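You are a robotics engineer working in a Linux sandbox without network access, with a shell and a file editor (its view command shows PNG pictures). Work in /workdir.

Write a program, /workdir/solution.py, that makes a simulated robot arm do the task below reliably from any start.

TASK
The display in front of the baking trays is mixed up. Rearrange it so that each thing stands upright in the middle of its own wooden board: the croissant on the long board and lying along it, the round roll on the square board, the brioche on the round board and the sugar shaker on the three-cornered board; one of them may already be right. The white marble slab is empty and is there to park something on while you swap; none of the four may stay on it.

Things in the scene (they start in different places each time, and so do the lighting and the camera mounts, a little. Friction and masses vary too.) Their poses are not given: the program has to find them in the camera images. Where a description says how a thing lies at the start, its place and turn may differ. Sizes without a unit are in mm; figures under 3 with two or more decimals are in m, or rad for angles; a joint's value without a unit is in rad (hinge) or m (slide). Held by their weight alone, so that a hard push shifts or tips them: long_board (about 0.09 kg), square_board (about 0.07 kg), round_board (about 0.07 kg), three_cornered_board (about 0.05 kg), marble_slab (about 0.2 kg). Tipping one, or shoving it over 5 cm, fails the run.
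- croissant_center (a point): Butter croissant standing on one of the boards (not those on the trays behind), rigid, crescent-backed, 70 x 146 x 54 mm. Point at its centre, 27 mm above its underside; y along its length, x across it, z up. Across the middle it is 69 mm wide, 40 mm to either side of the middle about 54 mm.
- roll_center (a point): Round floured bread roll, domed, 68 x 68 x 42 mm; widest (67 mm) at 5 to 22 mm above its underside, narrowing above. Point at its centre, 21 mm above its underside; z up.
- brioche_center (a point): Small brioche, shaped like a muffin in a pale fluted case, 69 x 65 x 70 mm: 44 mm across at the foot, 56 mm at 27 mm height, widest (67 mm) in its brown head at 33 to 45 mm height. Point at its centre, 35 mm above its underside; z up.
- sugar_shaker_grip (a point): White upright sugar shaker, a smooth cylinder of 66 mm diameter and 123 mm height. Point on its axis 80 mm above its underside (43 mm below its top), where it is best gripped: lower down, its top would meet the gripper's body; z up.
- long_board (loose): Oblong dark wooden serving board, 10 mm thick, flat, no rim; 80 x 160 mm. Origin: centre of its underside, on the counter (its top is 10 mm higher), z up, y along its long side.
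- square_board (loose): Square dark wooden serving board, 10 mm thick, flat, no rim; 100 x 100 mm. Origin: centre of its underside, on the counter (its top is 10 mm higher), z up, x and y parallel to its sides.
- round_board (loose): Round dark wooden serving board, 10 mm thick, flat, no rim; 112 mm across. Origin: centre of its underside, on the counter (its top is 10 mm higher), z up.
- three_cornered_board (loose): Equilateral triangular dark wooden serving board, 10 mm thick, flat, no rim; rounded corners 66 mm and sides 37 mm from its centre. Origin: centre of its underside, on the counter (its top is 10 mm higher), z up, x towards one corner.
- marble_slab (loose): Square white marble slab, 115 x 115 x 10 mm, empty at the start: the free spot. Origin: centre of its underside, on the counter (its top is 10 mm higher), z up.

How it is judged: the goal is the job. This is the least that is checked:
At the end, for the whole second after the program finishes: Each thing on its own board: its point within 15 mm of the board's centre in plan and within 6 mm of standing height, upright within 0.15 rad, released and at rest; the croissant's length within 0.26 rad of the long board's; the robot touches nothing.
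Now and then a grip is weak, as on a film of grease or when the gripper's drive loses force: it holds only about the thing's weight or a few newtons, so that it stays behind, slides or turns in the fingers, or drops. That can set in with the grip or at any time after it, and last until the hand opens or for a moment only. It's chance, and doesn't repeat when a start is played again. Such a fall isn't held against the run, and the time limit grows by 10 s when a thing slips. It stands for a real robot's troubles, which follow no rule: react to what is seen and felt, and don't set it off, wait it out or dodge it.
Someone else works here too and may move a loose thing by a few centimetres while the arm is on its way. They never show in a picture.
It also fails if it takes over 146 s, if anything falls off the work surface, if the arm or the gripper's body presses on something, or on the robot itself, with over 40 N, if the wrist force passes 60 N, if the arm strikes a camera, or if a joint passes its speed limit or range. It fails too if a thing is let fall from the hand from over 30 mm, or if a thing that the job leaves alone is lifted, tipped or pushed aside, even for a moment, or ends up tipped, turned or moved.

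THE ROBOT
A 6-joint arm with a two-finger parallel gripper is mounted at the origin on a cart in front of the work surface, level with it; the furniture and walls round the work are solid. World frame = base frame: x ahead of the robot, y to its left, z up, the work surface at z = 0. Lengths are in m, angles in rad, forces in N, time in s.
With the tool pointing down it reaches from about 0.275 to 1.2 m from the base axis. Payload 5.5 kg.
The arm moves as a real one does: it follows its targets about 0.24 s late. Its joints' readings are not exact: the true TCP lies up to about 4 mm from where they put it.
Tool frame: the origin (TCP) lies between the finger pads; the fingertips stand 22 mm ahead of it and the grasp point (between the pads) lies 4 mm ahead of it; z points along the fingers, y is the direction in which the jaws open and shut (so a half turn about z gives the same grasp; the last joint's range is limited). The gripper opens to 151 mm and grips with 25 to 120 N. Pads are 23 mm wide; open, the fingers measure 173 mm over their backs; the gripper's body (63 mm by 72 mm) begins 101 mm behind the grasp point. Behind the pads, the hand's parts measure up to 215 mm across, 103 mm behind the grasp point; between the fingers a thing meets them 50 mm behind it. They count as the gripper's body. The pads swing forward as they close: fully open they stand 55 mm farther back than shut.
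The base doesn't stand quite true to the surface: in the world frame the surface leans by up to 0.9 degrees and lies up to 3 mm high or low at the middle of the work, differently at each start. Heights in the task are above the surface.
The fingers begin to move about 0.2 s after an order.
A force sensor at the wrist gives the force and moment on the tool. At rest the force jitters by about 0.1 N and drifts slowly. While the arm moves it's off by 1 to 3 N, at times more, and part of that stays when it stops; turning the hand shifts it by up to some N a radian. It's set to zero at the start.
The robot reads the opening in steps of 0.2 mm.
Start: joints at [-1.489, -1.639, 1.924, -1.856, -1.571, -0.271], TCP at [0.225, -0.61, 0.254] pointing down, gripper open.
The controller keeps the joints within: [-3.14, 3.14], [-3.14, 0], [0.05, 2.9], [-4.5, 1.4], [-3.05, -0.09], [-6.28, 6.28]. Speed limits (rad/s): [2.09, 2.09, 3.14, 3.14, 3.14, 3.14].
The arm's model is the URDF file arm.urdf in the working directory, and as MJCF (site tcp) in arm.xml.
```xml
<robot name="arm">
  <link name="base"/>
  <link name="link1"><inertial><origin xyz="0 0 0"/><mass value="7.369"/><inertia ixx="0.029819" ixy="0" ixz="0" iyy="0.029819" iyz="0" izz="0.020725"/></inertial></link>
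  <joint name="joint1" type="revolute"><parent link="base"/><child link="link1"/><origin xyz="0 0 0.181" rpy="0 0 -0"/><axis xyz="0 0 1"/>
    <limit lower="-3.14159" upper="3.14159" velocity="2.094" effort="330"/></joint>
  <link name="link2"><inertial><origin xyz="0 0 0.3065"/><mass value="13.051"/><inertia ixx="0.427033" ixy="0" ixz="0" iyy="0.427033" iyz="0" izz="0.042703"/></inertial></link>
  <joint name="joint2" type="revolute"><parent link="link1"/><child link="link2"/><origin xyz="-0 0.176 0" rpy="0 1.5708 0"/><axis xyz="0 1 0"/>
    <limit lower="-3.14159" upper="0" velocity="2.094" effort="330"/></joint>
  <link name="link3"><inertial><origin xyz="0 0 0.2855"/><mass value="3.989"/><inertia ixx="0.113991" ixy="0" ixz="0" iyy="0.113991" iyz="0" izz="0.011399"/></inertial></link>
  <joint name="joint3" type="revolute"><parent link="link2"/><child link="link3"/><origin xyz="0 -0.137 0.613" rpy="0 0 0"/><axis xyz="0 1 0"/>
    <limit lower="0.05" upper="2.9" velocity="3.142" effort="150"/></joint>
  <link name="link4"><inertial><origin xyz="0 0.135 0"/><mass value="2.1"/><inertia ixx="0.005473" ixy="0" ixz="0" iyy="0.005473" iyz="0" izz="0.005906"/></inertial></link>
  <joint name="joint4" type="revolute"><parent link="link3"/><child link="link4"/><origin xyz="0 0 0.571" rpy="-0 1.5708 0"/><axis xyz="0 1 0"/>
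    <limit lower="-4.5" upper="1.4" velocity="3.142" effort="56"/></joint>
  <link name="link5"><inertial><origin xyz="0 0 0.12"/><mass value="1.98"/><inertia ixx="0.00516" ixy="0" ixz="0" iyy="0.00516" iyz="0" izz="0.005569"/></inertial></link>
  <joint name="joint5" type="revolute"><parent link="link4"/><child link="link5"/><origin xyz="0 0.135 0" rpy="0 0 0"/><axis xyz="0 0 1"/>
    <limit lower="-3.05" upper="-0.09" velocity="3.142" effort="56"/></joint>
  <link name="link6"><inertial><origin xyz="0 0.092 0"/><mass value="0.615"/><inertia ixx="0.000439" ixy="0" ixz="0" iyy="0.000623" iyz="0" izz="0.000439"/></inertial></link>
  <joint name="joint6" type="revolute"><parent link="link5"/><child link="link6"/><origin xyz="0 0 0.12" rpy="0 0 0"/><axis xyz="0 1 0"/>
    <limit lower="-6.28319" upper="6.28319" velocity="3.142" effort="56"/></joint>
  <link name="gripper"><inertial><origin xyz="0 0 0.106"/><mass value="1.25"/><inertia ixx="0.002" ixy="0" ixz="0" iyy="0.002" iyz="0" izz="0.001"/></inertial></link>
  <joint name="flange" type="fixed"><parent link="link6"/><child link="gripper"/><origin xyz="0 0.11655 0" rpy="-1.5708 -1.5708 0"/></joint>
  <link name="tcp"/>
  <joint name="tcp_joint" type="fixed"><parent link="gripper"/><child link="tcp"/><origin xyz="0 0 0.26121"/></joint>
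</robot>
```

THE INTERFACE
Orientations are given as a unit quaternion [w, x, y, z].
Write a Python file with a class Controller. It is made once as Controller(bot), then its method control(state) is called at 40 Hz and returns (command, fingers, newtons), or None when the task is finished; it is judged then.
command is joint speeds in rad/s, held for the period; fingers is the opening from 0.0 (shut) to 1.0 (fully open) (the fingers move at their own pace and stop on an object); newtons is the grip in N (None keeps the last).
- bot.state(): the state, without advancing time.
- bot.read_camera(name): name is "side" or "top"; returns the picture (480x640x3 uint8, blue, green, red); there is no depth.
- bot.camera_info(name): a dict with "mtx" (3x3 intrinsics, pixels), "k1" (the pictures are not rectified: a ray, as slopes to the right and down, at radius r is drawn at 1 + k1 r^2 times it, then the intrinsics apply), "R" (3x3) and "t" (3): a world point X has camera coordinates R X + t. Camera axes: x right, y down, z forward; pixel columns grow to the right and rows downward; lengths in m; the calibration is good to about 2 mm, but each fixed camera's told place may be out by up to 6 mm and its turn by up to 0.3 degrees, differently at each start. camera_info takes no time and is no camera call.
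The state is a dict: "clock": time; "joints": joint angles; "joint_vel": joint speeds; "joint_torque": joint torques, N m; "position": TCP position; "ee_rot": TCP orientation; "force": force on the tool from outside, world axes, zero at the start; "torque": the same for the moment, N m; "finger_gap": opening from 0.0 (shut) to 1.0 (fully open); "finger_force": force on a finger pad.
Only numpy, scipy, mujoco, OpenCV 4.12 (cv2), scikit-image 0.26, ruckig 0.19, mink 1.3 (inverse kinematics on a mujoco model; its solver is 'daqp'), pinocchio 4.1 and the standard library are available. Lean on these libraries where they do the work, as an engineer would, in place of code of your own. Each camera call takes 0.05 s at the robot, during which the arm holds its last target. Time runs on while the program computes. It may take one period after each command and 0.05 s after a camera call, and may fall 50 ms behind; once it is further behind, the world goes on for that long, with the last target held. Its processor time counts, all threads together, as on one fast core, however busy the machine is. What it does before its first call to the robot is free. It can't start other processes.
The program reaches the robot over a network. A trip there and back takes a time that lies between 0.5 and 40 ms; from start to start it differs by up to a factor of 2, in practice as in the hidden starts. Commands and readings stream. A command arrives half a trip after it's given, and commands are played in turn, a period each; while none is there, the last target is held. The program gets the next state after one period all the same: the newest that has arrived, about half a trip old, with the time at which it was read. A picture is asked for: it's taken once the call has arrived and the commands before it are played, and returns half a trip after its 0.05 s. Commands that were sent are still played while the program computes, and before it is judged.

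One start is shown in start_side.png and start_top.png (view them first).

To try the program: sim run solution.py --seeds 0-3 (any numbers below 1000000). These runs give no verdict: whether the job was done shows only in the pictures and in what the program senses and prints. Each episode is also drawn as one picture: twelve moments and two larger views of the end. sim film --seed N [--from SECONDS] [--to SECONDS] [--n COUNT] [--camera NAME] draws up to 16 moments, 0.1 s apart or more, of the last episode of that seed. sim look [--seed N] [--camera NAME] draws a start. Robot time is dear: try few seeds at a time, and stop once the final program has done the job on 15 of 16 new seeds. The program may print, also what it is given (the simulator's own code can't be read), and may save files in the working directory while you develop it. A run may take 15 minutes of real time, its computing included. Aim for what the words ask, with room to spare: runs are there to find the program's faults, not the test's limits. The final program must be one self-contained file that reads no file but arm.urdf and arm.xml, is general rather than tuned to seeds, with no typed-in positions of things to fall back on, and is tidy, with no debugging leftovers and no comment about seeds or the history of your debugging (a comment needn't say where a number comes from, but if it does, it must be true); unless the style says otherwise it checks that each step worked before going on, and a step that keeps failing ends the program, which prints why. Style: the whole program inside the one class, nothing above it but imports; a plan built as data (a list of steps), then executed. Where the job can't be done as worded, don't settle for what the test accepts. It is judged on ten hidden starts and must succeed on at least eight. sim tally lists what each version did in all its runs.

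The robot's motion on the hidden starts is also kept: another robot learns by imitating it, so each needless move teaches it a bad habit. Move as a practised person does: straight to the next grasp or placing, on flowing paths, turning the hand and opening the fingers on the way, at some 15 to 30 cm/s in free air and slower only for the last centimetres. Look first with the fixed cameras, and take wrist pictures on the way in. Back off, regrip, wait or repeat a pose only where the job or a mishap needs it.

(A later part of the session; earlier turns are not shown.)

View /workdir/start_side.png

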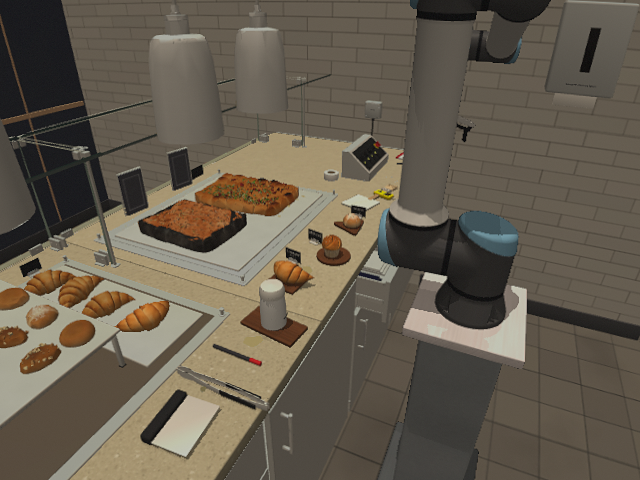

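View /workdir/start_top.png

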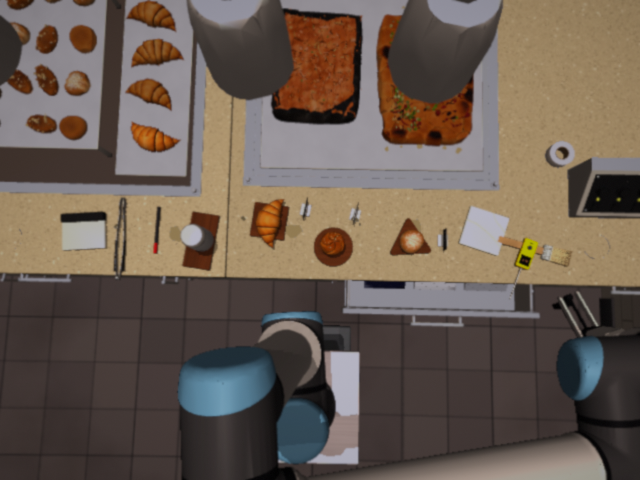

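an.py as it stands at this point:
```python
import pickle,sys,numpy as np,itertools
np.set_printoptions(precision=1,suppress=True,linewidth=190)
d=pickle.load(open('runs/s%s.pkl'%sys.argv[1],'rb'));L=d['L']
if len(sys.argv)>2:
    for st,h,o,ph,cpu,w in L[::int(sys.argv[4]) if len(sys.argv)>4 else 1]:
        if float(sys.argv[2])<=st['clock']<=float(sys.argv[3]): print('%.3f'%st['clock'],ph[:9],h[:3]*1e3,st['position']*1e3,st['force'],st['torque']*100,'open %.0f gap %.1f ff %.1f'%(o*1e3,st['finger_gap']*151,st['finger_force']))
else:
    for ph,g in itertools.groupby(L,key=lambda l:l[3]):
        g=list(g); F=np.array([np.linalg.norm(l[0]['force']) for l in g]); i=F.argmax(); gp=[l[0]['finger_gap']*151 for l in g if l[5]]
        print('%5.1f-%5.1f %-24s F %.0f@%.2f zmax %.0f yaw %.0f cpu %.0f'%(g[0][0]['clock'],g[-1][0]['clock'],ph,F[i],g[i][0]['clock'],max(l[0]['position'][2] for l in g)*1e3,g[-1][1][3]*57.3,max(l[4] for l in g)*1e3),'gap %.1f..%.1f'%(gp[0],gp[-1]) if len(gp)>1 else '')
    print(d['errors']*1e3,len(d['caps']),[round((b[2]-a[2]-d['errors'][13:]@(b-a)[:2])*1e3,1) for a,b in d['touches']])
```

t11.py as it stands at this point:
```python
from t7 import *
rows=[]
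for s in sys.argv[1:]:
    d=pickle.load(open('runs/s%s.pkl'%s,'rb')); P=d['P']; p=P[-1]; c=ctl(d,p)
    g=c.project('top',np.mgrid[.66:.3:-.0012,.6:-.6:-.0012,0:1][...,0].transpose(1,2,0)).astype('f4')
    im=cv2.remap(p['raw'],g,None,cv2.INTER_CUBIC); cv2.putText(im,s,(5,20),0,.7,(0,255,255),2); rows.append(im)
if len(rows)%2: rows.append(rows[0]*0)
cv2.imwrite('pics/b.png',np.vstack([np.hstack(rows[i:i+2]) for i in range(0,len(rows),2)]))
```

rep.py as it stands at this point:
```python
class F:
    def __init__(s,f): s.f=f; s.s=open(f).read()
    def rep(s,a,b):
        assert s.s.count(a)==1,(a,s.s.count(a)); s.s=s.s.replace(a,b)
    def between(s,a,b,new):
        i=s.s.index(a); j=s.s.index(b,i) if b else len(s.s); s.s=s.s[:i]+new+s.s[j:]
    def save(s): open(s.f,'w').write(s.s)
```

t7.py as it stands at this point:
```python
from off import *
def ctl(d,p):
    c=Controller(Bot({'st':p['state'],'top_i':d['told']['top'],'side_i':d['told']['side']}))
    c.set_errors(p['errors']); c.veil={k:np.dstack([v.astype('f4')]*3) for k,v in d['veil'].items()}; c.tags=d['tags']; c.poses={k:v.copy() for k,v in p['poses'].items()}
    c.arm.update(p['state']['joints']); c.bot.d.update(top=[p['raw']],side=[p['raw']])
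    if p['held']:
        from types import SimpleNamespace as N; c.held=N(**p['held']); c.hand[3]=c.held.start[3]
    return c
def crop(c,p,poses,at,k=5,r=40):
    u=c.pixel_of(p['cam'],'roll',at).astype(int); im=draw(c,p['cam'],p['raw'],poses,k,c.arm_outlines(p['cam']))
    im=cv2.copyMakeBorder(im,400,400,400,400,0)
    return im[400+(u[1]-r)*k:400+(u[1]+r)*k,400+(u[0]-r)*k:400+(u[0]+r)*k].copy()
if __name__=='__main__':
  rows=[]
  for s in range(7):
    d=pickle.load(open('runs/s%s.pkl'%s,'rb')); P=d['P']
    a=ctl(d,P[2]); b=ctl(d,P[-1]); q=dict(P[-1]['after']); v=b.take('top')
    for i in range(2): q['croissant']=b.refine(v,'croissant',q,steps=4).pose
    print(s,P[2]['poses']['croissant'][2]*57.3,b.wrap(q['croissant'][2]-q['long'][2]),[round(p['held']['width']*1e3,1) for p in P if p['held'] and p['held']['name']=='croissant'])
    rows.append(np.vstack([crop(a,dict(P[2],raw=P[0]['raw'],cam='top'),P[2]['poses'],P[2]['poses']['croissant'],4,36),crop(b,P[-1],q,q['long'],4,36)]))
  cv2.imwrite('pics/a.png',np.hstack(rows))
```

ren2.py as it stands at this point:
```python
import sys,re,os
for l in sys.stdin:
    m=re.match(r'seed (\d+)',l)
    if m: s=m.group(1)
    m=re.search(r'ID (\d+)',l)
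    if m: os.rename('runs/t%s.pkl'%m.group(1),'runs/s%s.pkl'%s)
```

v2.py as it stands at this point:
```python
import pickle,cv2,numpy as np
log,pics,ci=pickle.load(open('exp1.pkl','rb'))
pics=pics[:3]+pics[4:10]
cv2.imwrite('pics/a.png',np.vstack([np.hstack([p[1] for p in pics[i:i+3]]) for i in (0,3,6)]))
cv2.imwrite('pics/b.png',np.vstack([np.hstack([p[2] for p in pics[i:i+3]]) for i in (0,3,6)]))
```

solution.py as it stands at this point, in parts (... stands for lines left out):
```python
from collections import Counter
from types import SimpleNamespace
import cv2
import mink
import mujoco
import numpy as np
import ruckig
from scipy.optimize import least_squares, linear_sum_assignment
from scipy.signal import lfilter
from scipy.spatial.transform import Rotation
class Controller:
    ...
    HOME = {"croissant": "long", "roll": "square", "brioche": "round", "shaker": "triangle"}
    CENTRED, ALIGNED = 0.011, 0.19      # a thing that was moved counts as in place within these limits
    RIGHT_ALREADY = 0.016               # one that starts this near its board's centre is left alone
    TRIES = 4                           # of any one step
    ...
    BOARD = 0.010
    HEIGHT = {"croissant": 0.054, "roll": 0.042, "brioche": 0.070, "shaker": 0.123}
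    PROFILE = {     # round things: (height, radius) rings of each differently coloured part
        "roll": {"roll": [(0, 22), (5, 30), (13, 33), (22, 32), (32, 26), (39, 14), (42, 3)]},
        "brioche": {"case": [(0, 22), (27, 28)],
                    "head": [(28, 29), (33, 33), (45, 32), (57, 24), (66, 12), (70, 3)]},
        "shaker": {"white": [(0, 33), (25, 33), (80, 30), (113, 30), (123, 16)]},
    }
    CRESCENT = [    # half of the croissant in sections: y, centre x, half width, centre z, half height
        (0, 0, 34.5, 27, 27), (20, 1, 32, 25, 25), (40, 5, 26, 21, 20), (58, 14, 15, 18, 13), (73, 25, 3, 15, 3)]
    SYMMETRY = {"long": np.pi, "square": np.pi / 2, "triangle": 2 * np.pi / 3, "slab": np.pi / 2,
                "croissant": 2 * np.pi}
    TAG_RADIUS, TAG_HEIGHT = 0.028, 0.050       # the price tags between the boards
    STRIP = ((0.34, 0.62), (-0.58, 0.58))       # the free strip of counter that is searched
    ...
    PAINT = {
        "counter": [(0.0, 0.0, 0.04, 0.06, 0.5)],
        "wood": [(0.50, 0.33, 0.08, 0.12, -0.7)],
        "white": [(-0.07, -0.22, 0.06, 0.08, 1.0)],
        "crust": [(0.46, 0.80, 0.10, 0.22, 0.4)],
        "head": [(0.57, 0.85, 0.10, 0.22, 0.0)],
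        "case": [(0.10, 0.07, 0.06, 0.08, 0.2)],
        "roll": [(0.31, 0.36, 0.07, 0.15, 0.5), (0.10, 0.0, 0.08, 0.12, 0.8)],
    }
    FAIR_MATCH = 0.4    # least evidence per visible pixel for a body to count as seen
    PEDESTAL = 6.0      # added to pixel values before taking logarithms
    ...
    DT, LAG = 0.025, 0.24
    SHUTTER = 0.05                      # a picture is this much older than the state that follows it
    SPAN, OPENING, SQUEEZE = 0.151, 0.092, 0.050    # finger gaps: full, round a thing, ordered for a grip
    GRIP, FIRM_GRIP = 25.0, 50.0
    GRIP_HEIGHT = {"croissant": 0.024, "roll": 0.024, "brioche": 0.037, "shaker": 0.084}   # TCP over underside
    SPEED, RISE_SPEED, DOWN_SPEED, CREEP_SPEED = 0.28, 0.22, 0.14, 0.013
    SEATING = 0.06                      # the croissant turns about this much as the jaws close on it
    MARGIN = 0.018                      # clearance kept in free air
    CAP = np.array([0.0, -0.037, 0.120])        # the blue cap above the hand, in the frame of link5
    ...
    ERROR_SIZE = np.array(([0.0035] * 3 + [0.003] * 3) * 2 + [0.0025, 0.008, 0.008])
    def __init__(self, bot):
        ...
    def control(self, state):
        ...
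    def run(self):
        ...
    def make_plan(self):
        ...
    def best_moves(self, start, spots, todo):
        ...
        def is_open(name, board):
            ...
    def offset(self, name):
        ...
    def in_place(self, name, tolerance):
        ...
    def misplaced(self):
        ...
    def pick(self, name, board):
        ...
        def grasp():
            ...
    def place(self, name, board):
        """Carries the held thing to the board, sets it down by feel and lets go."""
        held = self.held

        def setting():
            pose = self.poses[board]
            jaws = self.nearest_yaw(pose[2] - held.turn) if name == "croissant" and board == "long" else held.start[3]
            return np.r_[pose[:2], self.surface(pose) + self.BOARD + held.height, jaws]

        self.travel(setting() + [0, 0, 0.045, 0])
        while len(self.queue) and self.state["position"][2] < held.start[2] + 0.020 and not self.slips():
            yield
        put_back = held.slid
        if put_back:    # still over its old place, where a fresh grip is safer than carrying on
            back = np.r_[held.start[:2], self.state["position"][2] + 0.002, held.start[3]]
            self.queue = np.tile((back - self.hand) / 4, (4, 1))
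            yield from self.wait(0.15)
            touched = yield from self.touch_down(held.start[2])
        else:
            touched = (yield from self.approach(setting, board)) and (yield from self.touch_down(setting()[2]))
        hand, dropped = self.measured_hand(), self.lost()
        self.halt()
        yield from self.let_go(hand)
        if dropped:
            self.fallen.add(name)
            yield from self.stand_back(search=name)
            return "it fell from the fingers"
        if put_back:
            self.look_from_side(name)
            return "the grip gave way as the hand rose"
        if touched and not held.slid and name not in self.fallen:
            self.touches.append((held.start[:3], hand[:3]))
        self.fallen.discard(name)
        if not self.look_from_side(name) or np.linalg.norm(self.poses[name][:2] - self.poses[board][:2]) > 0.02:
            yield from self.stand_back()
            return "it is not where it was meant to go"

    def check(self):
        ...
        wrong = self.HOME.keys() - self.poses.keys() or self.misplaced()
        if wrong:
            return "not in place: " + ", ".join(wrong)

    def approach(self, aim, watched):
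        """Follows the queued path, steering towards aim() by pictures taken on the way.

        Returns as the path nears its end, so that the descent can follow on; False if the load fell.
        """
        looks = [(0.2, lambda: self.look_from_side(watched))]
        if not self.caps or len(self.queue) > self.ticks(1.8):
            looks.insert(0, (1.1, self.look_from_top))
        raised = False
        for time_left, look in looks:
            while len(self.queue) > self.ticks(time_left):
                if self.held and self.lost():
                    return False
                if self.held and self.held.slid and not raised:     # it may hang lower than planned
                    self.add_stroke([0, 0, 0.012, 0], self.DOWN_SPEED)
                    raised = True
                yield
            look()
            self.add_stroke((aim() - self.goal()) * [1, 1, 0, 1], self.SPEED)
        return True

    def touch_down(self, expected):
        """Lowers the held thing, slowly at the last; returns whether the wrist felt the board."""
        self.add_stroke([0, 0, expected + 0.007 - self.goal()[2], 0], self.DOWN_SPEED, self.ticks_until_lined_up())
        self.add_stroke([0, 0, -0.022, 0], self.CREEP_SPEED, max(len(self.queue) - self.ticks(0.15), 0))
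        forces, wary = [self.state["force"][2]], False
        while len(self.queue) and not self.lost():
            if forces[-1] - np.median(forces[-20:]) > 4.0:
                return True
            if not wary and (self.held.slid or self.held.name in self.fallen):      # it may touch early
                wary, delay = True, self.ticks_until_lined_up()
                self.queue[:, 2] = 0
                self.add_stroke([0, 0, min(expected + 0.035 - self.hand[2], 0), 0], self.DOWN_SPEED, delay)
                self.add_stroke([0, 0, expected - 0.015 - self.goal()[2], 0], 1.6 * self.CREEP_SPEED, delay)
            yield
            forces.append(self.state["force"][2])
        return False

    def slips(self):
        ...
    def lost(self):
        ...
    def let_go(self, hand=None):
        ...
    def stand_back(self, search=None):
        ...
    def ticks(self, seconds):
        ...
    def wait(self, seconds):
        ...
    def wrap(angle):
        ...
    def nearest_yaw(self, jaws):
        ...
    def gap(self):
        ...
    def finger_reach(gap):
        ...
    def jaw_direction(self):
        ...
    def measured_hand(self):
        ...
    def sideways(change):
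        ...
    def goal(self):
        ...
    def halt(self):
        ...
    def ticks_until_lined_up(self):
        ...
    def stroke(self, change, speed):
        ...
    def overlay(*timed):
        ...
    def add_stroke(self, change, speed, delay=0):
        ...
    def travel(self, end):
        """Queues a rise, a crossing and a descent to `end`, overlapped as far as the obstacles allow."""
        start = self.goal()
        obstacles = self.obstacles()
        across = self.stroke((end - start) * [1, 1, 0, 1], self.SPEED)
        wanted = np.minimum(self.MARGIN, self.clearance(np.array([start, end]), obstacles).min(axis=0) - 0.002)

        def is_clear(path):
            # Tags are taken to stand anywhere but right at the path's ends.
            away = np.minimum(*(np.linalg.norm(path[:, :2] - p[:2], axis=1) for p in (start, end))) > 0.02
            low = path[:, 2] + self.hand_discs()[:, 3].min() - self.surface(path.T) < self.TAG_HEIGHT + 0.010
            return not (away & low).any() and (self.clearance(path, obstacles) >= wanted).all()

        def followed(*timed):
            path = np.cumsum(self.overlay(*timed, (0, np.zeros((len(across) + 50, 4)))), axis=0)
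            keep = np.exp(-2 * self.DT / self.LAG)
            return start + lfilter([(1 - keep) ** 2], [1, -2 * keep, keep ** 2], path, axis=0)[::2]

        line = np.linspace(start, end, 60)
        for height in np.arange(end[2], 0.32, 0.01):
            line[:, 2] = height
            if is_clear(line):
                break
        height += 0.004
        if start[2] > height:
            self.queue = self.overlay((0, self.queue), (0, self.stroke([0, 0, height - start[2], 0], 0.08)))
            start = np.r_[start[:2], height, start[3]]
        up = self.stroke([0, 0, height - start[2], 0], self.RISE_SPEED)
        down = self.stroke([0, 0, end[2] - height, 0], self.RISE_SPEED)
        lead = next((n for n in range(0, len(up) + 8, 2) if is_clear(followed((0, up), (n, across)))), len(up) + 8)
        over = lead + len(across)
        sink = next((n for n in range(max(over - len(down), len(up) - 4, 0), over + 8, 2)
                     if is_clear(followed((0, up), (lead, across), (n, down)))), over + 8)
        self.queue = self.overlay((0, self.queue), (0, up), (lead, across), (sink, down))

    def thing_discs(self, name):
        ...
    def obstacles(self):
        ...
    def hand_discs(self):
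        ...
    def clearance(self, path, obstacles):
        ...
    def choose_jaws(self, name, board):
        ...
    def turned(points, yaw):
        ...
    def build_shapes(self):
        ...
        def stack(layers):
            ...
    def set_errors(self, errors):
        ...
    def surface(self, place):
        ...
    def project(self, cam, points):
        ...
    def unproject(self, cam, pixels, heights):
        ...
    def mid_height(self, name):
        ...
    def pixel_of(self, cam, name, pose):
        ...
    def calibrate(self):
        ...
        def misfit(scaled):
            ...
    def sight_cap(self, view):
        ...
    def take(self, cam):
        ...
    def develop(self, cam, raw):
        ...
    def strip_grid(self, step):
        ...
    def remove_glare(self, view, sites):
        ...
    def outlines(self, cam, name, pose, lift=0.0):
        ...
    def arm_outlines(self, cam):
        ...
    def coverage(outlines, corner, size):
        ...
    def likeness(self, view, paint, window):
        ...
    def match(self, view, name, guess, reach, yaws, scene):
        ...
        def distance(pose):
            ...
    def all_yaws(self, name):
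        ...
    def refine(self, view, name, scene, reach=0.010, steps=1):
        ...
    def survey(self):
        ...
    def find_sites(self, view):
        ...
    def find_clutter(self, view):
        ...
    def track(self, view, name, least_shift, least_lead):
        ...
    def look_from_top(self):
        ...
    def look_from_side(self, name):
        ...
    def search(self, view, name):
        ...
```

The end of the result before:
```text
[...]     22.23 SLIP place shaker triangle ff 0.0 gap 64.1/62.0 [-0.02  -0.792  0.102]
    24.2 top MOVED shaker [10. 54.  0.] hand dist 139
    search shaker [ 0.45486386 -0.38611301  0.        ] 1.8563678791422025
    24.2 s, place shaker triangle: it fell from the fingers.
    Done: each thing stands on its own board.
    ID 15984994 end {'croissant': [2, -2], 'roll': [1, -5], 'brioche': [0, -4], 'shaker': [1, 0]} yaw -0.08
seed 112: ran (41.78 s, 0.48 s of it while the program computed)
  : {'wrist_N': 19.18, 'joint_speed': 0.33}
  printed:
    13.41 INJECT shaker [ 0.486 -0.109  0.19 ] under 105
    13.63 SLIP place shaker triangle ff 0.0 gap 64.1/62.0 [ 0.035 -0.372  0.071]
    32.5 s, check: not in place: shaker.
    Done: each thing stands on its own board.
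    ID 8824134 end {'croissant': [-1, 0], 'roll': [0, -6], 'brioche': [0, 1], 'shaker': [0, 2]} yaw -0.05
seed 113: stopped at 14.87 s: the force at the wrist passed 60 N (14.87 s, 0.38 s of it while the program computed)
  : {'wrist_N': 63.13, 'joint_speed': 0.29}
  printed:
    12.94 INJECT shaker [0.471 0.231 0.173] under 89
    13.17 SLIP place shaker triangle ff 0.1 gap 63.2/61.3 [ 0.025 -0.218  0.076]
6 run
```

```bash
cd /workdir; python3 an.py 108 27.6 30.3 4 | cut -c1-150; sim film --seed 113 --from 13.1 --to 14.9 --n 12 --camera side; python3 t11.py 109 110 111 112
```

View /workdir/pics/b.png

```bash
cd /workdir; ls -t pics | head -3; cp pics/$(ls -t pics | grep part | head -1) pics/c.png; ls pics | grep 113
```

View /workdir/pics/c.png

```text
27.683 place sha [482.1 203.7 114.4] [482.  203.7  97.2] [-0.3 -0.5 -2.8] [ 1.2 -1.5 -1. ] open 50 gap 61.3 ff 23.9
27.783 place sha [482.6 203.8  99.8] [481.8 203.7 101.4] [-1.  -0.3 -1.6] [ 0.7  8.2 -0. ] open 50 gap 61.5 ff 15.4
27.883 place sha [482.6 203.8  99.7] [482.5 203.7 104.2] [-0.9 -0.4  1.3] [ 1.1 29.   0.8] open 50 gap 61.5 ff 14.9
27.983 place sha [482.6 203.8  98. ] [482.6 203.7 102.7] [-0.7 -0.8  1.5] [ 1.3 15.8  0.8] open 50 gap 61.5 ff 15.4
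28.083 place sha [482.6 203.8  95.9] [482.7 203.8 101. ] [ 0.2 -1.   1.4] [  1.9 -14.8  -0.9] open 50 gap 61.5 ff 15.3
28.183 place sha [482.6 203.8  93.8] [482.9 203.8  99.2] [ 0.8 -1.1  1.6] [  4.1 -47.9  -0.1] open 50 gap 61.5 ff 15.3
28.283 place sha [482.6 203.8  91.8] [483.  203.8  97.3] [ 0.9 -1.   1.6] [  2.7 -58.2  -0.3] open 50 gap 61.5 ff 14.6
28.383 place sha [482.6 203.8  89.7] [483.  203.8  95.2] [ 0.6 -1.   1.3] [  2.1 -50.8  -0. ] open 50 gap 61.5 ff 13.0
28.483 place sha [482.6 203.8  87.7] [483.  203.8  93.2] [ 0.1 -1.   2.2] [  2.4 -29.   -0.2] open 50 gap 61.5 ff 12.4
28.583 place sha [482.6 203.8  85.6] [482.9 203.8  91.1] [-0.6 -0.2  1.4] [11.9 -0.2  0.9] open 50 gap 61.5 ff 12.5
28.683 place sha [482.6 203.8  83.6] [482.8 203.8  89. ] [-2.2  0.3  3.4] [ 9.7 56.2  0. ] open 50 gap 61.5 ff 16.5
28.783 place sha [482.6 203.8  81.8] [482.8 203.8  86.9] [-1.5 -1.   2.3] [ 6.2 46.2  0.3] open 50 gap 61.5 ff 20.6
28.883 place sha [482.6 203.8  81.7] [482.7 203.8  84.9] [-1.  -0.6  2. ] [ 3.6 30.7  0.3] open 50 gap 61.7 ff 17.8
28.983 place sha [482.6 203.8  81.7] [482.7 203.8  83.4] [-0.  -1.   1.7] [ 1.8 17.6 -0.1] open 50 gap 62.2 ff 15.4
29.083 place sha [482.6 203.8  81.7] [482.8 203.8  82.6] [-0.5 -0.3  2. ] [ 3.3 18.3  1.2] open 50 gap 62.2 ff 15.3
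29.183 place sha [482.6 203.8  81.7] [482.8 203.8  82.2] [-0.4 -0.5  1.8] [ 2.5 21.5  0.4] open 50 gap 62.2 ff 15.3
29.283 place sha [482.6 203.8  81.7] [482.8 203.8  82. ] [-0.5 -0.6  2.2] [ 1.6 26.9  0.9] open 50 gap 62.2 ff 15.2
29.383 place sha [482.6 203.8  81.7] [482.8 203.8  81.9] [-0.8 -0.8  2.3] [ 1.4 29.   0.1] open 50 gap 62.2 ff 15.3
29.483 place sha [482.6 203.8  81.7] [482.8 203.8  81.9] [-0.7 -0.7  2.5] [ 1.4 30.7 -0.6] open 50 gap 62.2 ff 15.3
29.583 place sha [482.6 203.8  81.7] [482.8 203.8  81.9] [-0.6 -0.7  2.5] [ 0.2 30.4 -0.4] open 50 gap 62.2 ff 15.3
29.683 place sha [482.6 203.8  81.7] [482.8 203.8  81.8] [-0.6 -0.8  2.5] [ 1.3 31.3 -0.7] open 50 gap 62.2 ff 15.3
29.783 place sha [482.6 203.8  83.3] [482.8 203.8  81.8] [-0.6 -0.8  2.4] [ 0.9 30.9 -0.3] open 92 gap 62.2 ff 15.3
29.883 place sha [482.6 203.8  83.3] [482.7 203.8  81.9] [ 0.6 -0.5 -0.9] [  4.2 -17.3  -0.8] open 92 gap 62.2 ff 14.9
29.983 place sha [482.6 203.8  83.3] [482.6 203.8  82.5] [ 0.3 -0.7 -0.6] [  4.2 -11.6  -0.6] open 92 gap 62.2 ff 14.2
30.083 place sha [482.6 203.8  83.3] [482.7 203.8  82.9] [ 0.1 -0.6  0.5] [ 2.6  1.  -0.5] open 92 gap 76.6 ff 0.0
30.233 pick shak [482.6 203.8  84.2] [482.7 203.8  83.2] [-0.2 -0.4 -0.2] [ 2.1 -0.8  1. ] open 92 gap 91.9 ff 0.0
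picture: /workdir/pics/part_1_113.png
```

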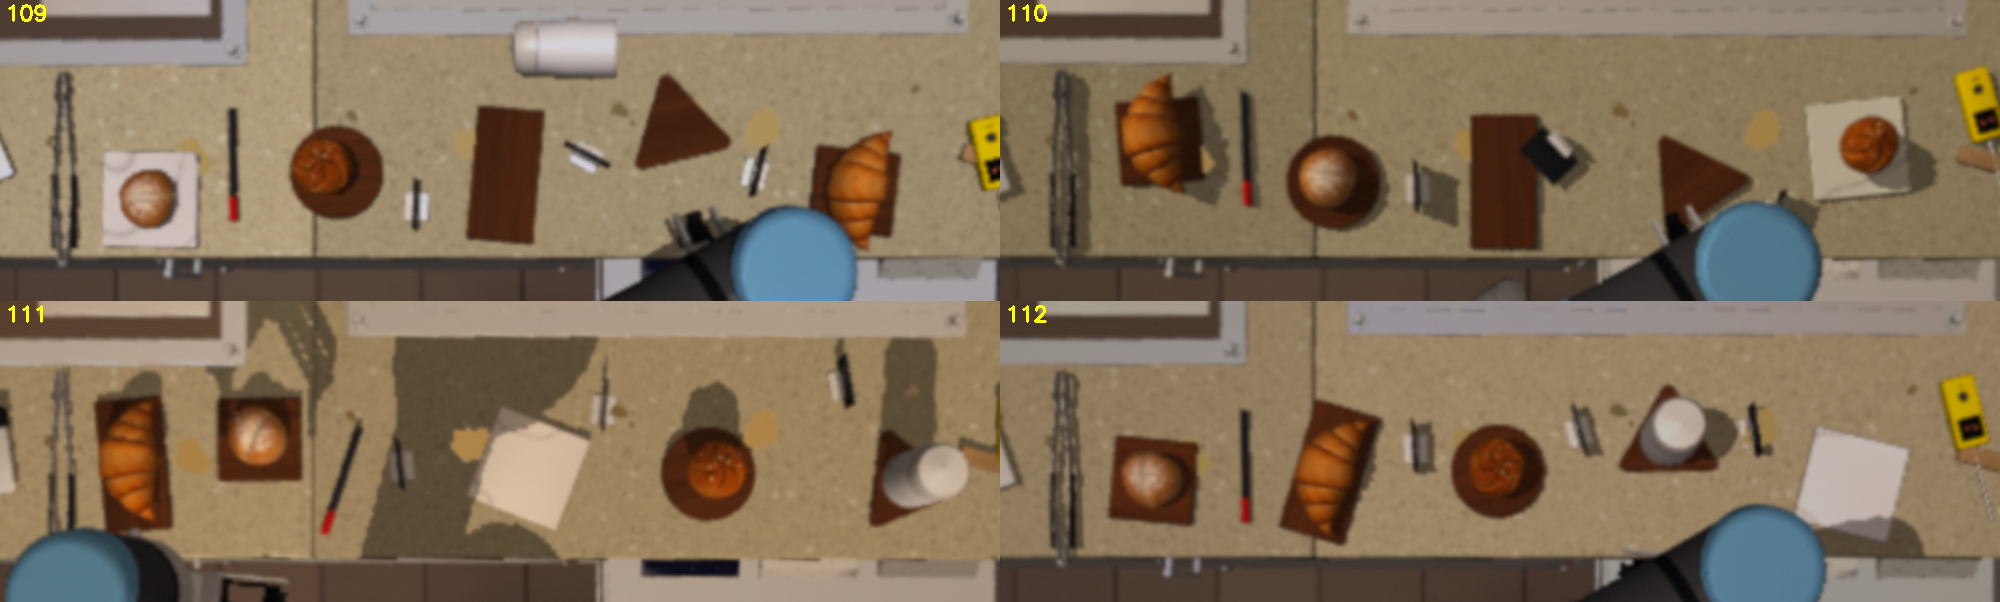

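```text
b.png
part_1_113.png
film_64_113.png
film_64_113.png
part_1_113.png
```

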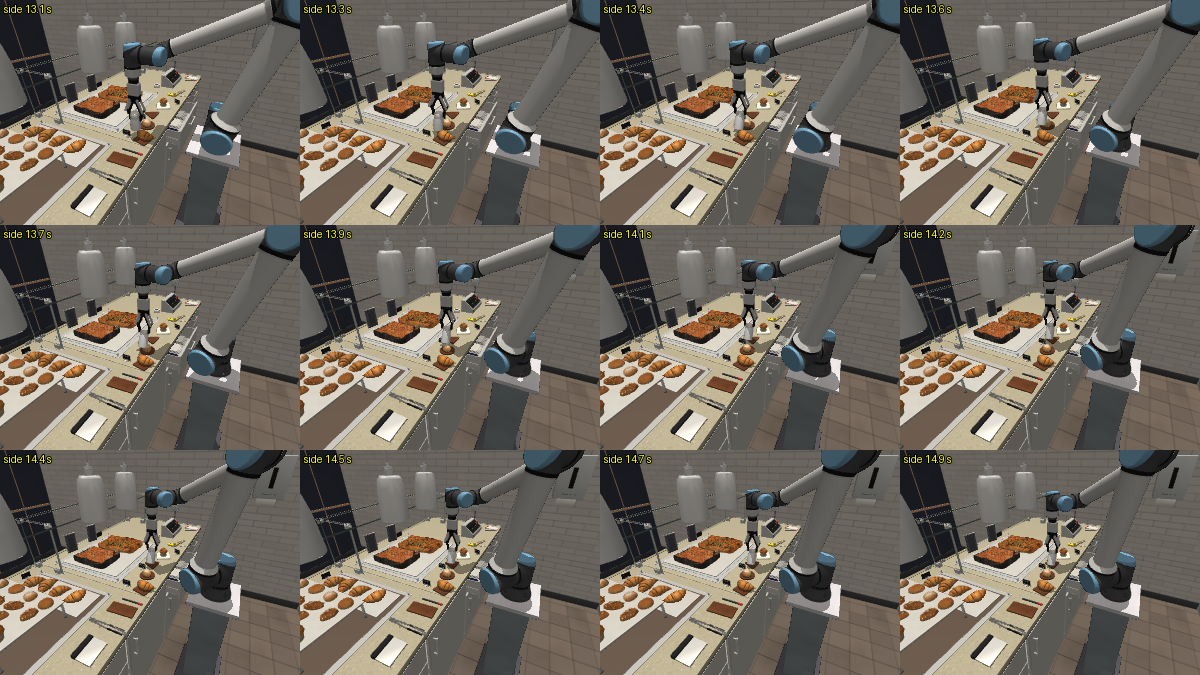

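```bash
cd /workdir; python3 - <<'E'
from rep import F
f=F('solution.py')
f.between("    def touch_down","    def lost(",'''    def touch_down(self, expected, overshoot):
        """Lowers the held thing, slowly at the last; returns whether the wrist felt the board."""
        forces, planned_for = [self.state["force"][2]], None
        while not self.lost():
            if planned_for != self.sag():
                planned_for, delay = self.sag(), self.ticks_until_lined_up()
                if planned_for:
                    self.queue[:, 2] = 0
                    self.queue = np.trim_zeros(self.queue, "b", axis=0)
                self.add_stroke([0, 0, min(expected + planned_for + 0.007 - self.goal()[2], 0), 0],
                                self.DOWN_SPEED, delay)
                self.add_stroke([0, 0, expected - overshoot - self.goal()[2], 0],
                                self.CREEP_SPEED * (1.6 if planned_for else 1.0),
                                max(len(self.queue) - self.ticks(0.15), delay))
            if not len(self.queue):
                break
            yield
            forces.append(self.state["force"][2])
            if forces[-1] - np.median(forces[-20:]) > 4.0:
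                return True
        return False

    def slips(self):
        """Whether the grip has at any time weakened or changed its width."""
        held = self.held
        change = 0.0006 if held.name == "shaker" else 0.0012    # the shaker hardly narrows as it slides
        held.slid |= self.state["finger_force"] < 0.75 * self.GRIP or abs(self.gap() - held.width) > change
        return held.slid

    def sag(self):
        """How much lower than reckoned the held thing may hang."""
        name = self.held.name
        if self.held.slid:
            return self.HEIGHT[name] - self.GRIP_HEIGHT[name] + 0.010
        return self.BOARD if name in self.fallen else 0.0

''')
f.rep("self.touch_down(held.start[2])","self.touch_down(held.start[2], 0.004)")
f.rep('''            touched = (yield from self.approach(setting, board)) and (yield from self.touch_down(setting()[2]))
''','''            yield from self.approach(setting, board)
            touched = yield from self.touch_down(setting()[2], 0.014)
''')
f.rep("so that the descent can follow on; False if the load fell.","so that the descent can follow on, or when the load falls.")
f.rep("                    return False\n                if self.held and self.held.slid and not raised:     # it may hang lower than planned\n                    self.add_stroke([0, 0, 0.012, 0], self.DOWN_SPEED)","                    return\n                if self.held and self.held.slid and not raised:\n                    self.add_stroke([0, 0, self.sag() - 0.012, 0], self.DOWN_SPEED)")
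f.rep("* [1, 1, 0, 1], self.SPEED)\n        return True\n","* [1, 1, 0, 1], self.SPEED)\n")
f.save()
E
python3 -c "
import numpy as np; print(np.__version__, np.trim_zeros(np.array([[1,0],[0,0.]]),'b',axis=0).shape, np.trim_zeros(np.zeros((3,4)),'b',axis=0).shape, np.trim_zeros(np.zeros((0,4)),'b',axis=0).shape)"; sed -n 175,330p solution.py
```

```text
2.3.5 (1, 2) (0, 4) (0, 4)
    def misplaced(self):
        untouched = [name for name, offset in self.left_alone.items()
                     if np.linalg.norm(self.offset(name) - offset) < 0.006]
        return [name for name in self.HOME if name not in untouched and not self.in_place(name, self.CENTRED)]

    # ------------------------------------------------------------------ the steps
    # Each is a generator that returns None if it worked, or else what went wrong.

    def pick(self, name, board):
        """Goes to the thing and grips it."""
        jaws = self.choose_jaws(name, board)

        def grasp():
            pose = self.poses[name]
            z = self.surface(pose) + self.BOARD + self.GRIP_HEIGHT[name]
            return np.r_[pose[:2], z, self.nearest_yaw(pose[2] if name == "croissant" else jaws)]

        self.opening = self.OPENING
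        if self.sideways(grasp() - self.goal()) > 0.006:
            above = self.HEIGHT[name] - self.GRIP_HEIGHT[name] + self.finger_reach(self.OPENING) + self.MARGIN
            self.travel(grasp() + [0, 0, above, 0])
            yield from self.approach(grasp, name)
        self.add_stroke([0, 0, grasp()[2] - self.goal()[2], 0], self.DOWN_SPEED, self.ticks_until_lined_up())
        rest_force = self.state["force"][2]
        while len(self.queue) or self.state["position"][2] - self.hand[2] > 0.004:
            if self.state["force"][2] - rest_force > 8.0:
                self.halt()
                yield from self.stand_back()
                return "the fingers met something on the way down"
            yield

        self.opening = self.SQUEEZE
        yield
        self.look_from_top()        # while the fingers get going
        for _ in range(self.ticks(1.2)):
            if self.state["finger_force"] > 0.8 * self.GRIP or self.gap() < self.SQUEEZE + 0.002:
                break
            yield
        yield from self.wait(0.05)
        hand, width = self.measured_hand(), self.gap()
        if not 0.056 < width < 0.078:
            yield from self.let_go()
            yield from self.stand_back()
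            return f"the fingers closed to {1000 * width:.0f} mm"
        self.held = SimpleNamespace(name=name, width=width, start=hand, slid=False,
                                    turn=self.poses.pop(name)[2] - hand[3] + self.SEATING,
                                    height=hand[2] - self.surface(hand) - self.BOARD)

    def place(self, name, board):
        """Carries the held thing to the board, sets it down by feel and lets go."""
        held = self.held

        def setting():
            pose = self.poses[board]
            jaws = self.nearest_yaw(pose[2] - held.turn) if name == "croissant" and board == "long" else held.start[3]
            return np.r_[pose[:2], self.surface(pose) + self.BOARD + held.height, jaws]

        self.travel(setting() + [0, 0, 0.045, 0])
        while len(self.queue) and self.state["position"][2] < held.start[2] + 0.020 and not self.slips():
            yield
        put_back = held.slid
        if put_back:    # still over its old place, where a fresh grip is safer than carrying on
            back = np.r_[held.start[:2], self.state["position"][2] + 0.002, held.start[3]]
            self.queue = np.tile((back - self.hand) / 4, (4, 1))
            yield from self.wait(0.15)
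            touched = yield from self.touch_down(held.start[2], 0.004)
        else:
            yield from self.approach(setting, board)
            touched = yield from self.touch_down(setting()[2], 0.014)
        hand, dropped = self.measured_hand(), self.lost()
        self.halt()
        yield from self.let_go(hand)
        if dropped:
            self.fallen.add(name)
            yield from self.stand_back(search=name)
            return "it fell from the fingers"
        if put_back:
            self.look_from_side(name)
            return "the grip gave way as the hand rose"
        if touched and not held.slid and name not in self.fallen:
            self.touches.append((held.start[:3], hand[:3]))
        self.fallen.discard(name)
        if not self.look_from_side(name) or np.linalg.norm(self.poses[name][:2] - self.poses[board][:2]) > 0.02:
            yield from self.stand_back()
            return "it is not where it was meant to go"

    def check(self):
        """Looks at the finished display."""
        yield from self.stand_back()
        wrong = self.HOME.keys() - self.poses.keys() or self.misplaced()
        if wrong:
            return "not in place: " + ", ".join(wrong)

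    def approach(self, aim, watched):
        """Follows the queued path, steering towards aim() by pictures taken on the way.

        Returns as the path nears its end, so that the descent can follow on, or when the load falls.
        """
        looks = [(0.2, lambda: self.look_from_side(watched))]
        if not self.caps or len(self.queue) > self.ticks(1.8):
            looks.insert(0, (1.1, self.look_from_top))
        raised = False
        for time_left, look in looks:
            while len(self.queue) > self.ticks(time_left):
                if self.held and self.lost():
                    return
                if self.held and self.held.slid and not raised:
                    self.add_stroke([0, 0, self.sag() - 0.012, 0], self.DOWN_SPEED)
                    raised = True
                yield
            look()
            self.add_stroke((aim() - self.goal()) * [1, 1, 0, 1], self.SPEED)

    def touch_down(self, expected, overshoot):
        """Lowers the held thing, slowly at the last; returns whether the wrist felt the board."""
        forces, planned_for = [self.state["force"][2]], None
        while not self.lost():
            if planned_for != self.sag():
                planned_for, delay = self.sag(), self.ticks_until_lined_up()
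                if planned_for:
                    self.queue[:, 2] = 0
                    self.queue = np.trim_zeros(self.queue, "b", axis=0)
                self.add_stroke([0, 0, min(expected + planned_for + 0.007 - self.goal()[2], 0), 0],
                                self.DOWN_SPEED, delay)
                self.add_stroke([0, 0, expected - overshoot - self.goal()[2], 0],
                                self.CREEP_SPEED * (1.6 if planned_for else 1.0),
                                max(len(self.queue) - self.ticks(0.15), delay))
            if not len(self.queue):
                break
            yield
            forces.append(self.state["force"][2])
            if forces[-1] - np.median(forces[-20:]) > 4.0:
                return True
        return False

    def slips(self):
        """Whether the grip has at any time weakened or changed its width."""
        held = self.held
        change = 0.0006 if held.name == "shaker" else 0.0012    # the shaker hardly narrows as it slides
        held.slid |= self.state["finger_force"] < 0.75 * self.GRIP or abs(self.gap() - held.width) > change
        return held.slid

    def sag(self):
        """How much lower than reckoned the held thing may hang."""
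        name = self.held.name
        if self.held.slid:
            return self.HEIGHT[name] - self.GRIP_HEIGHT[name] + 0.010
        return self.BOARD if name in self.fallen else 0.0

    def lost(self):
        return self.slips() and self.gap() < self.SQUEEZE + 0.003

    def let_go(self, hand=None):
        """Opens the fingers; a held thing is taken to be left where it is with the hand at `hand`."""
        if self.held:
            self.poses[self.held.name] = np.r_[hand[:2], hand[3] + self.held.turn]
```

```bash
cd /workdir; python3 - <<'E'
from rep import F
f=F('solution.py')
f.rep('''        for _ in range(self.ticks(1.2)):
            if self.state["finger_force"] > 0.8''','''        for _ in range(self.ticks(0.6)):
            if self.state["finger_force"] > 0.8''')
f.rep('''        self.held = SimpleNamespace(name''','''        if self.state["finger_force"] < 0.8 * self.GRIP:
            yield from self.let_go()
            return "the grip is too weak"
        self.held = SimpleNamespace(name''')
f.save()
E
cat > t15.py <<'E'
from t7 import *
import collections
rng=np.random.default_rng(0); R=collections.defaultdict(list); FP=0;N=0
for s in list(range(3,15))+[101,102,103,106,107,108,111,112]:
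    d=pickle.load(open('runs/s%s.pkl'%s,'rb'))
    for p in d['P'][2:]:
        w=p['phase'].split(); n=w[2] if p['held'] else w[1]
        if w[0]=='place' and not p['held']: continue
        if p['cam']=='top' and np.abs(p['state']['joint_vel']).max()<.1: continue
        c=ctl(d,p); v=c.take(p['cam']); true=p['after'][n].copy(); arg=(.008,.25) if p['cam']=='top' else (.014,.55)
        c.poses={k:x.copy() for k,x in p['after'].items()}; f=c.track(v,n,*arg)
        if np.hypot(*(c.poses[n]-true)[:2])>.008: print('FP',s,p['phase'],p['cam'],c.poses[n]-true,f.lead)
        for k in range(3):
            a=rng.uniform(0,6.28); c.poses={k:x.copy() for k,x in p['after'].items()}; c.poses[n][:2]+=rng.uniform(.025,.04)*np.array([np.cos(a),np.sin(a)])
            c.track(v,n,*arg); R[p['cam'],n].append(np.hypot(*(c.poses[n]-true)[:2])*1e3)
for k in sorted(R): e=np.array(R[k]); print(k,len(e),'<6: %.2f <11: %.2f <20: %.2f'%((e<6).mean(),(e<11).mean(),(e<20).mean()))
E
python3 t15.py
cat > plot.py <<'E'
import pickle,sys,numpy as np,cv2
L=pickle.load(open('runs/s%s.pkl'%sys.argv[1],'rb'))['L']
t=np.array([l[0]['clock'] for l in L]);p=np.array([l[0]['position'] for l in L]);k=np.r_[True,np.diff(t)>1e-3];t=t[k];p=p[k]
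v=np.linalg.norm(np.gradient(p,t,axis=0),axis=1); im=np.full((900,1800,3),255,'u1')
pl=lambda x,y,c:cv2.polylines(im,[np.c_[x,y].astype('i4')],False,c,1,cv2.LINE_AA)
for y in(0,.15,.3): pl([0,1800],[400-y*1000]*2,(200,200,200))
pl(t/t[-1]*1790,400-v*1000,(0,0,255)); pl(t/t[-1]*1790,400-p[:,2]*1000,(255,0,0)); pl(900-p[:,1]*1400,880-p[:,2]*1400,(0,0,0))
cv2.imwrite('pics/a.png',im)
E
python3 plot.py 12
```

View /workdir/pics/a.png

```text
FP 3 pick roll slab top [-0.   -0.01  0.  ] 0.0
('side', 'brioche') 39 <6: 1.00 <11: 1.00 <20: 1.00
('side', 'croissant') 87 <6: 0.86 <11: 0.97 <20: 0.97
('side', 'long') 60 <6: 0.78 <11: 0.90 <20: 0.90
('side', 'roll') 87 <6: 0.77 <11: 0.92 <20: 0.92
('side', 'round') 33 <6: 0.82 <11: 0.91 <20: 0.91
('side', 'shaker') 69 <6: 0.83 <11: 0.87 <20: 0.87
('side', 'slab') 57 <6: 0.77 <11: 0.81 <20: 0.81
('side', 'square') 60 <6: 0.85 <11: 0.90 <20: 0.90
('side', 'triangle') 69 <6: 0.90 <11: 0.94 <20: 0.94
('top', 'brioche') 30 <6: 0.80 <11: 1.00 <20: 1.00
('top', 'croissant') 63 <6: 0.90 <11: 1.00 <20: 1.00
('top', 'long') 39 <6: 1.00 <11: 1.00 <20: 1.00
('top', 'roll') 66 <6: 0.82 <11: 1.00 <20: 1.00
('top', 'round') 6 <6: 1.00 <11: 1.00 <20: 1.00
('top', 'shaker') 39 <6: 1.00 <11: 1.00 <20: 1.00
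('top', 'slab') 27 <6: 1.00 <11: 1.00 <20: 1.00
('top', 'square') 21 <6: 1.00 <11: 1.00 <20: 1.00
('top', 'triangle') 33 <6: 1.00 <11: 1.00 <20: 1.00
```

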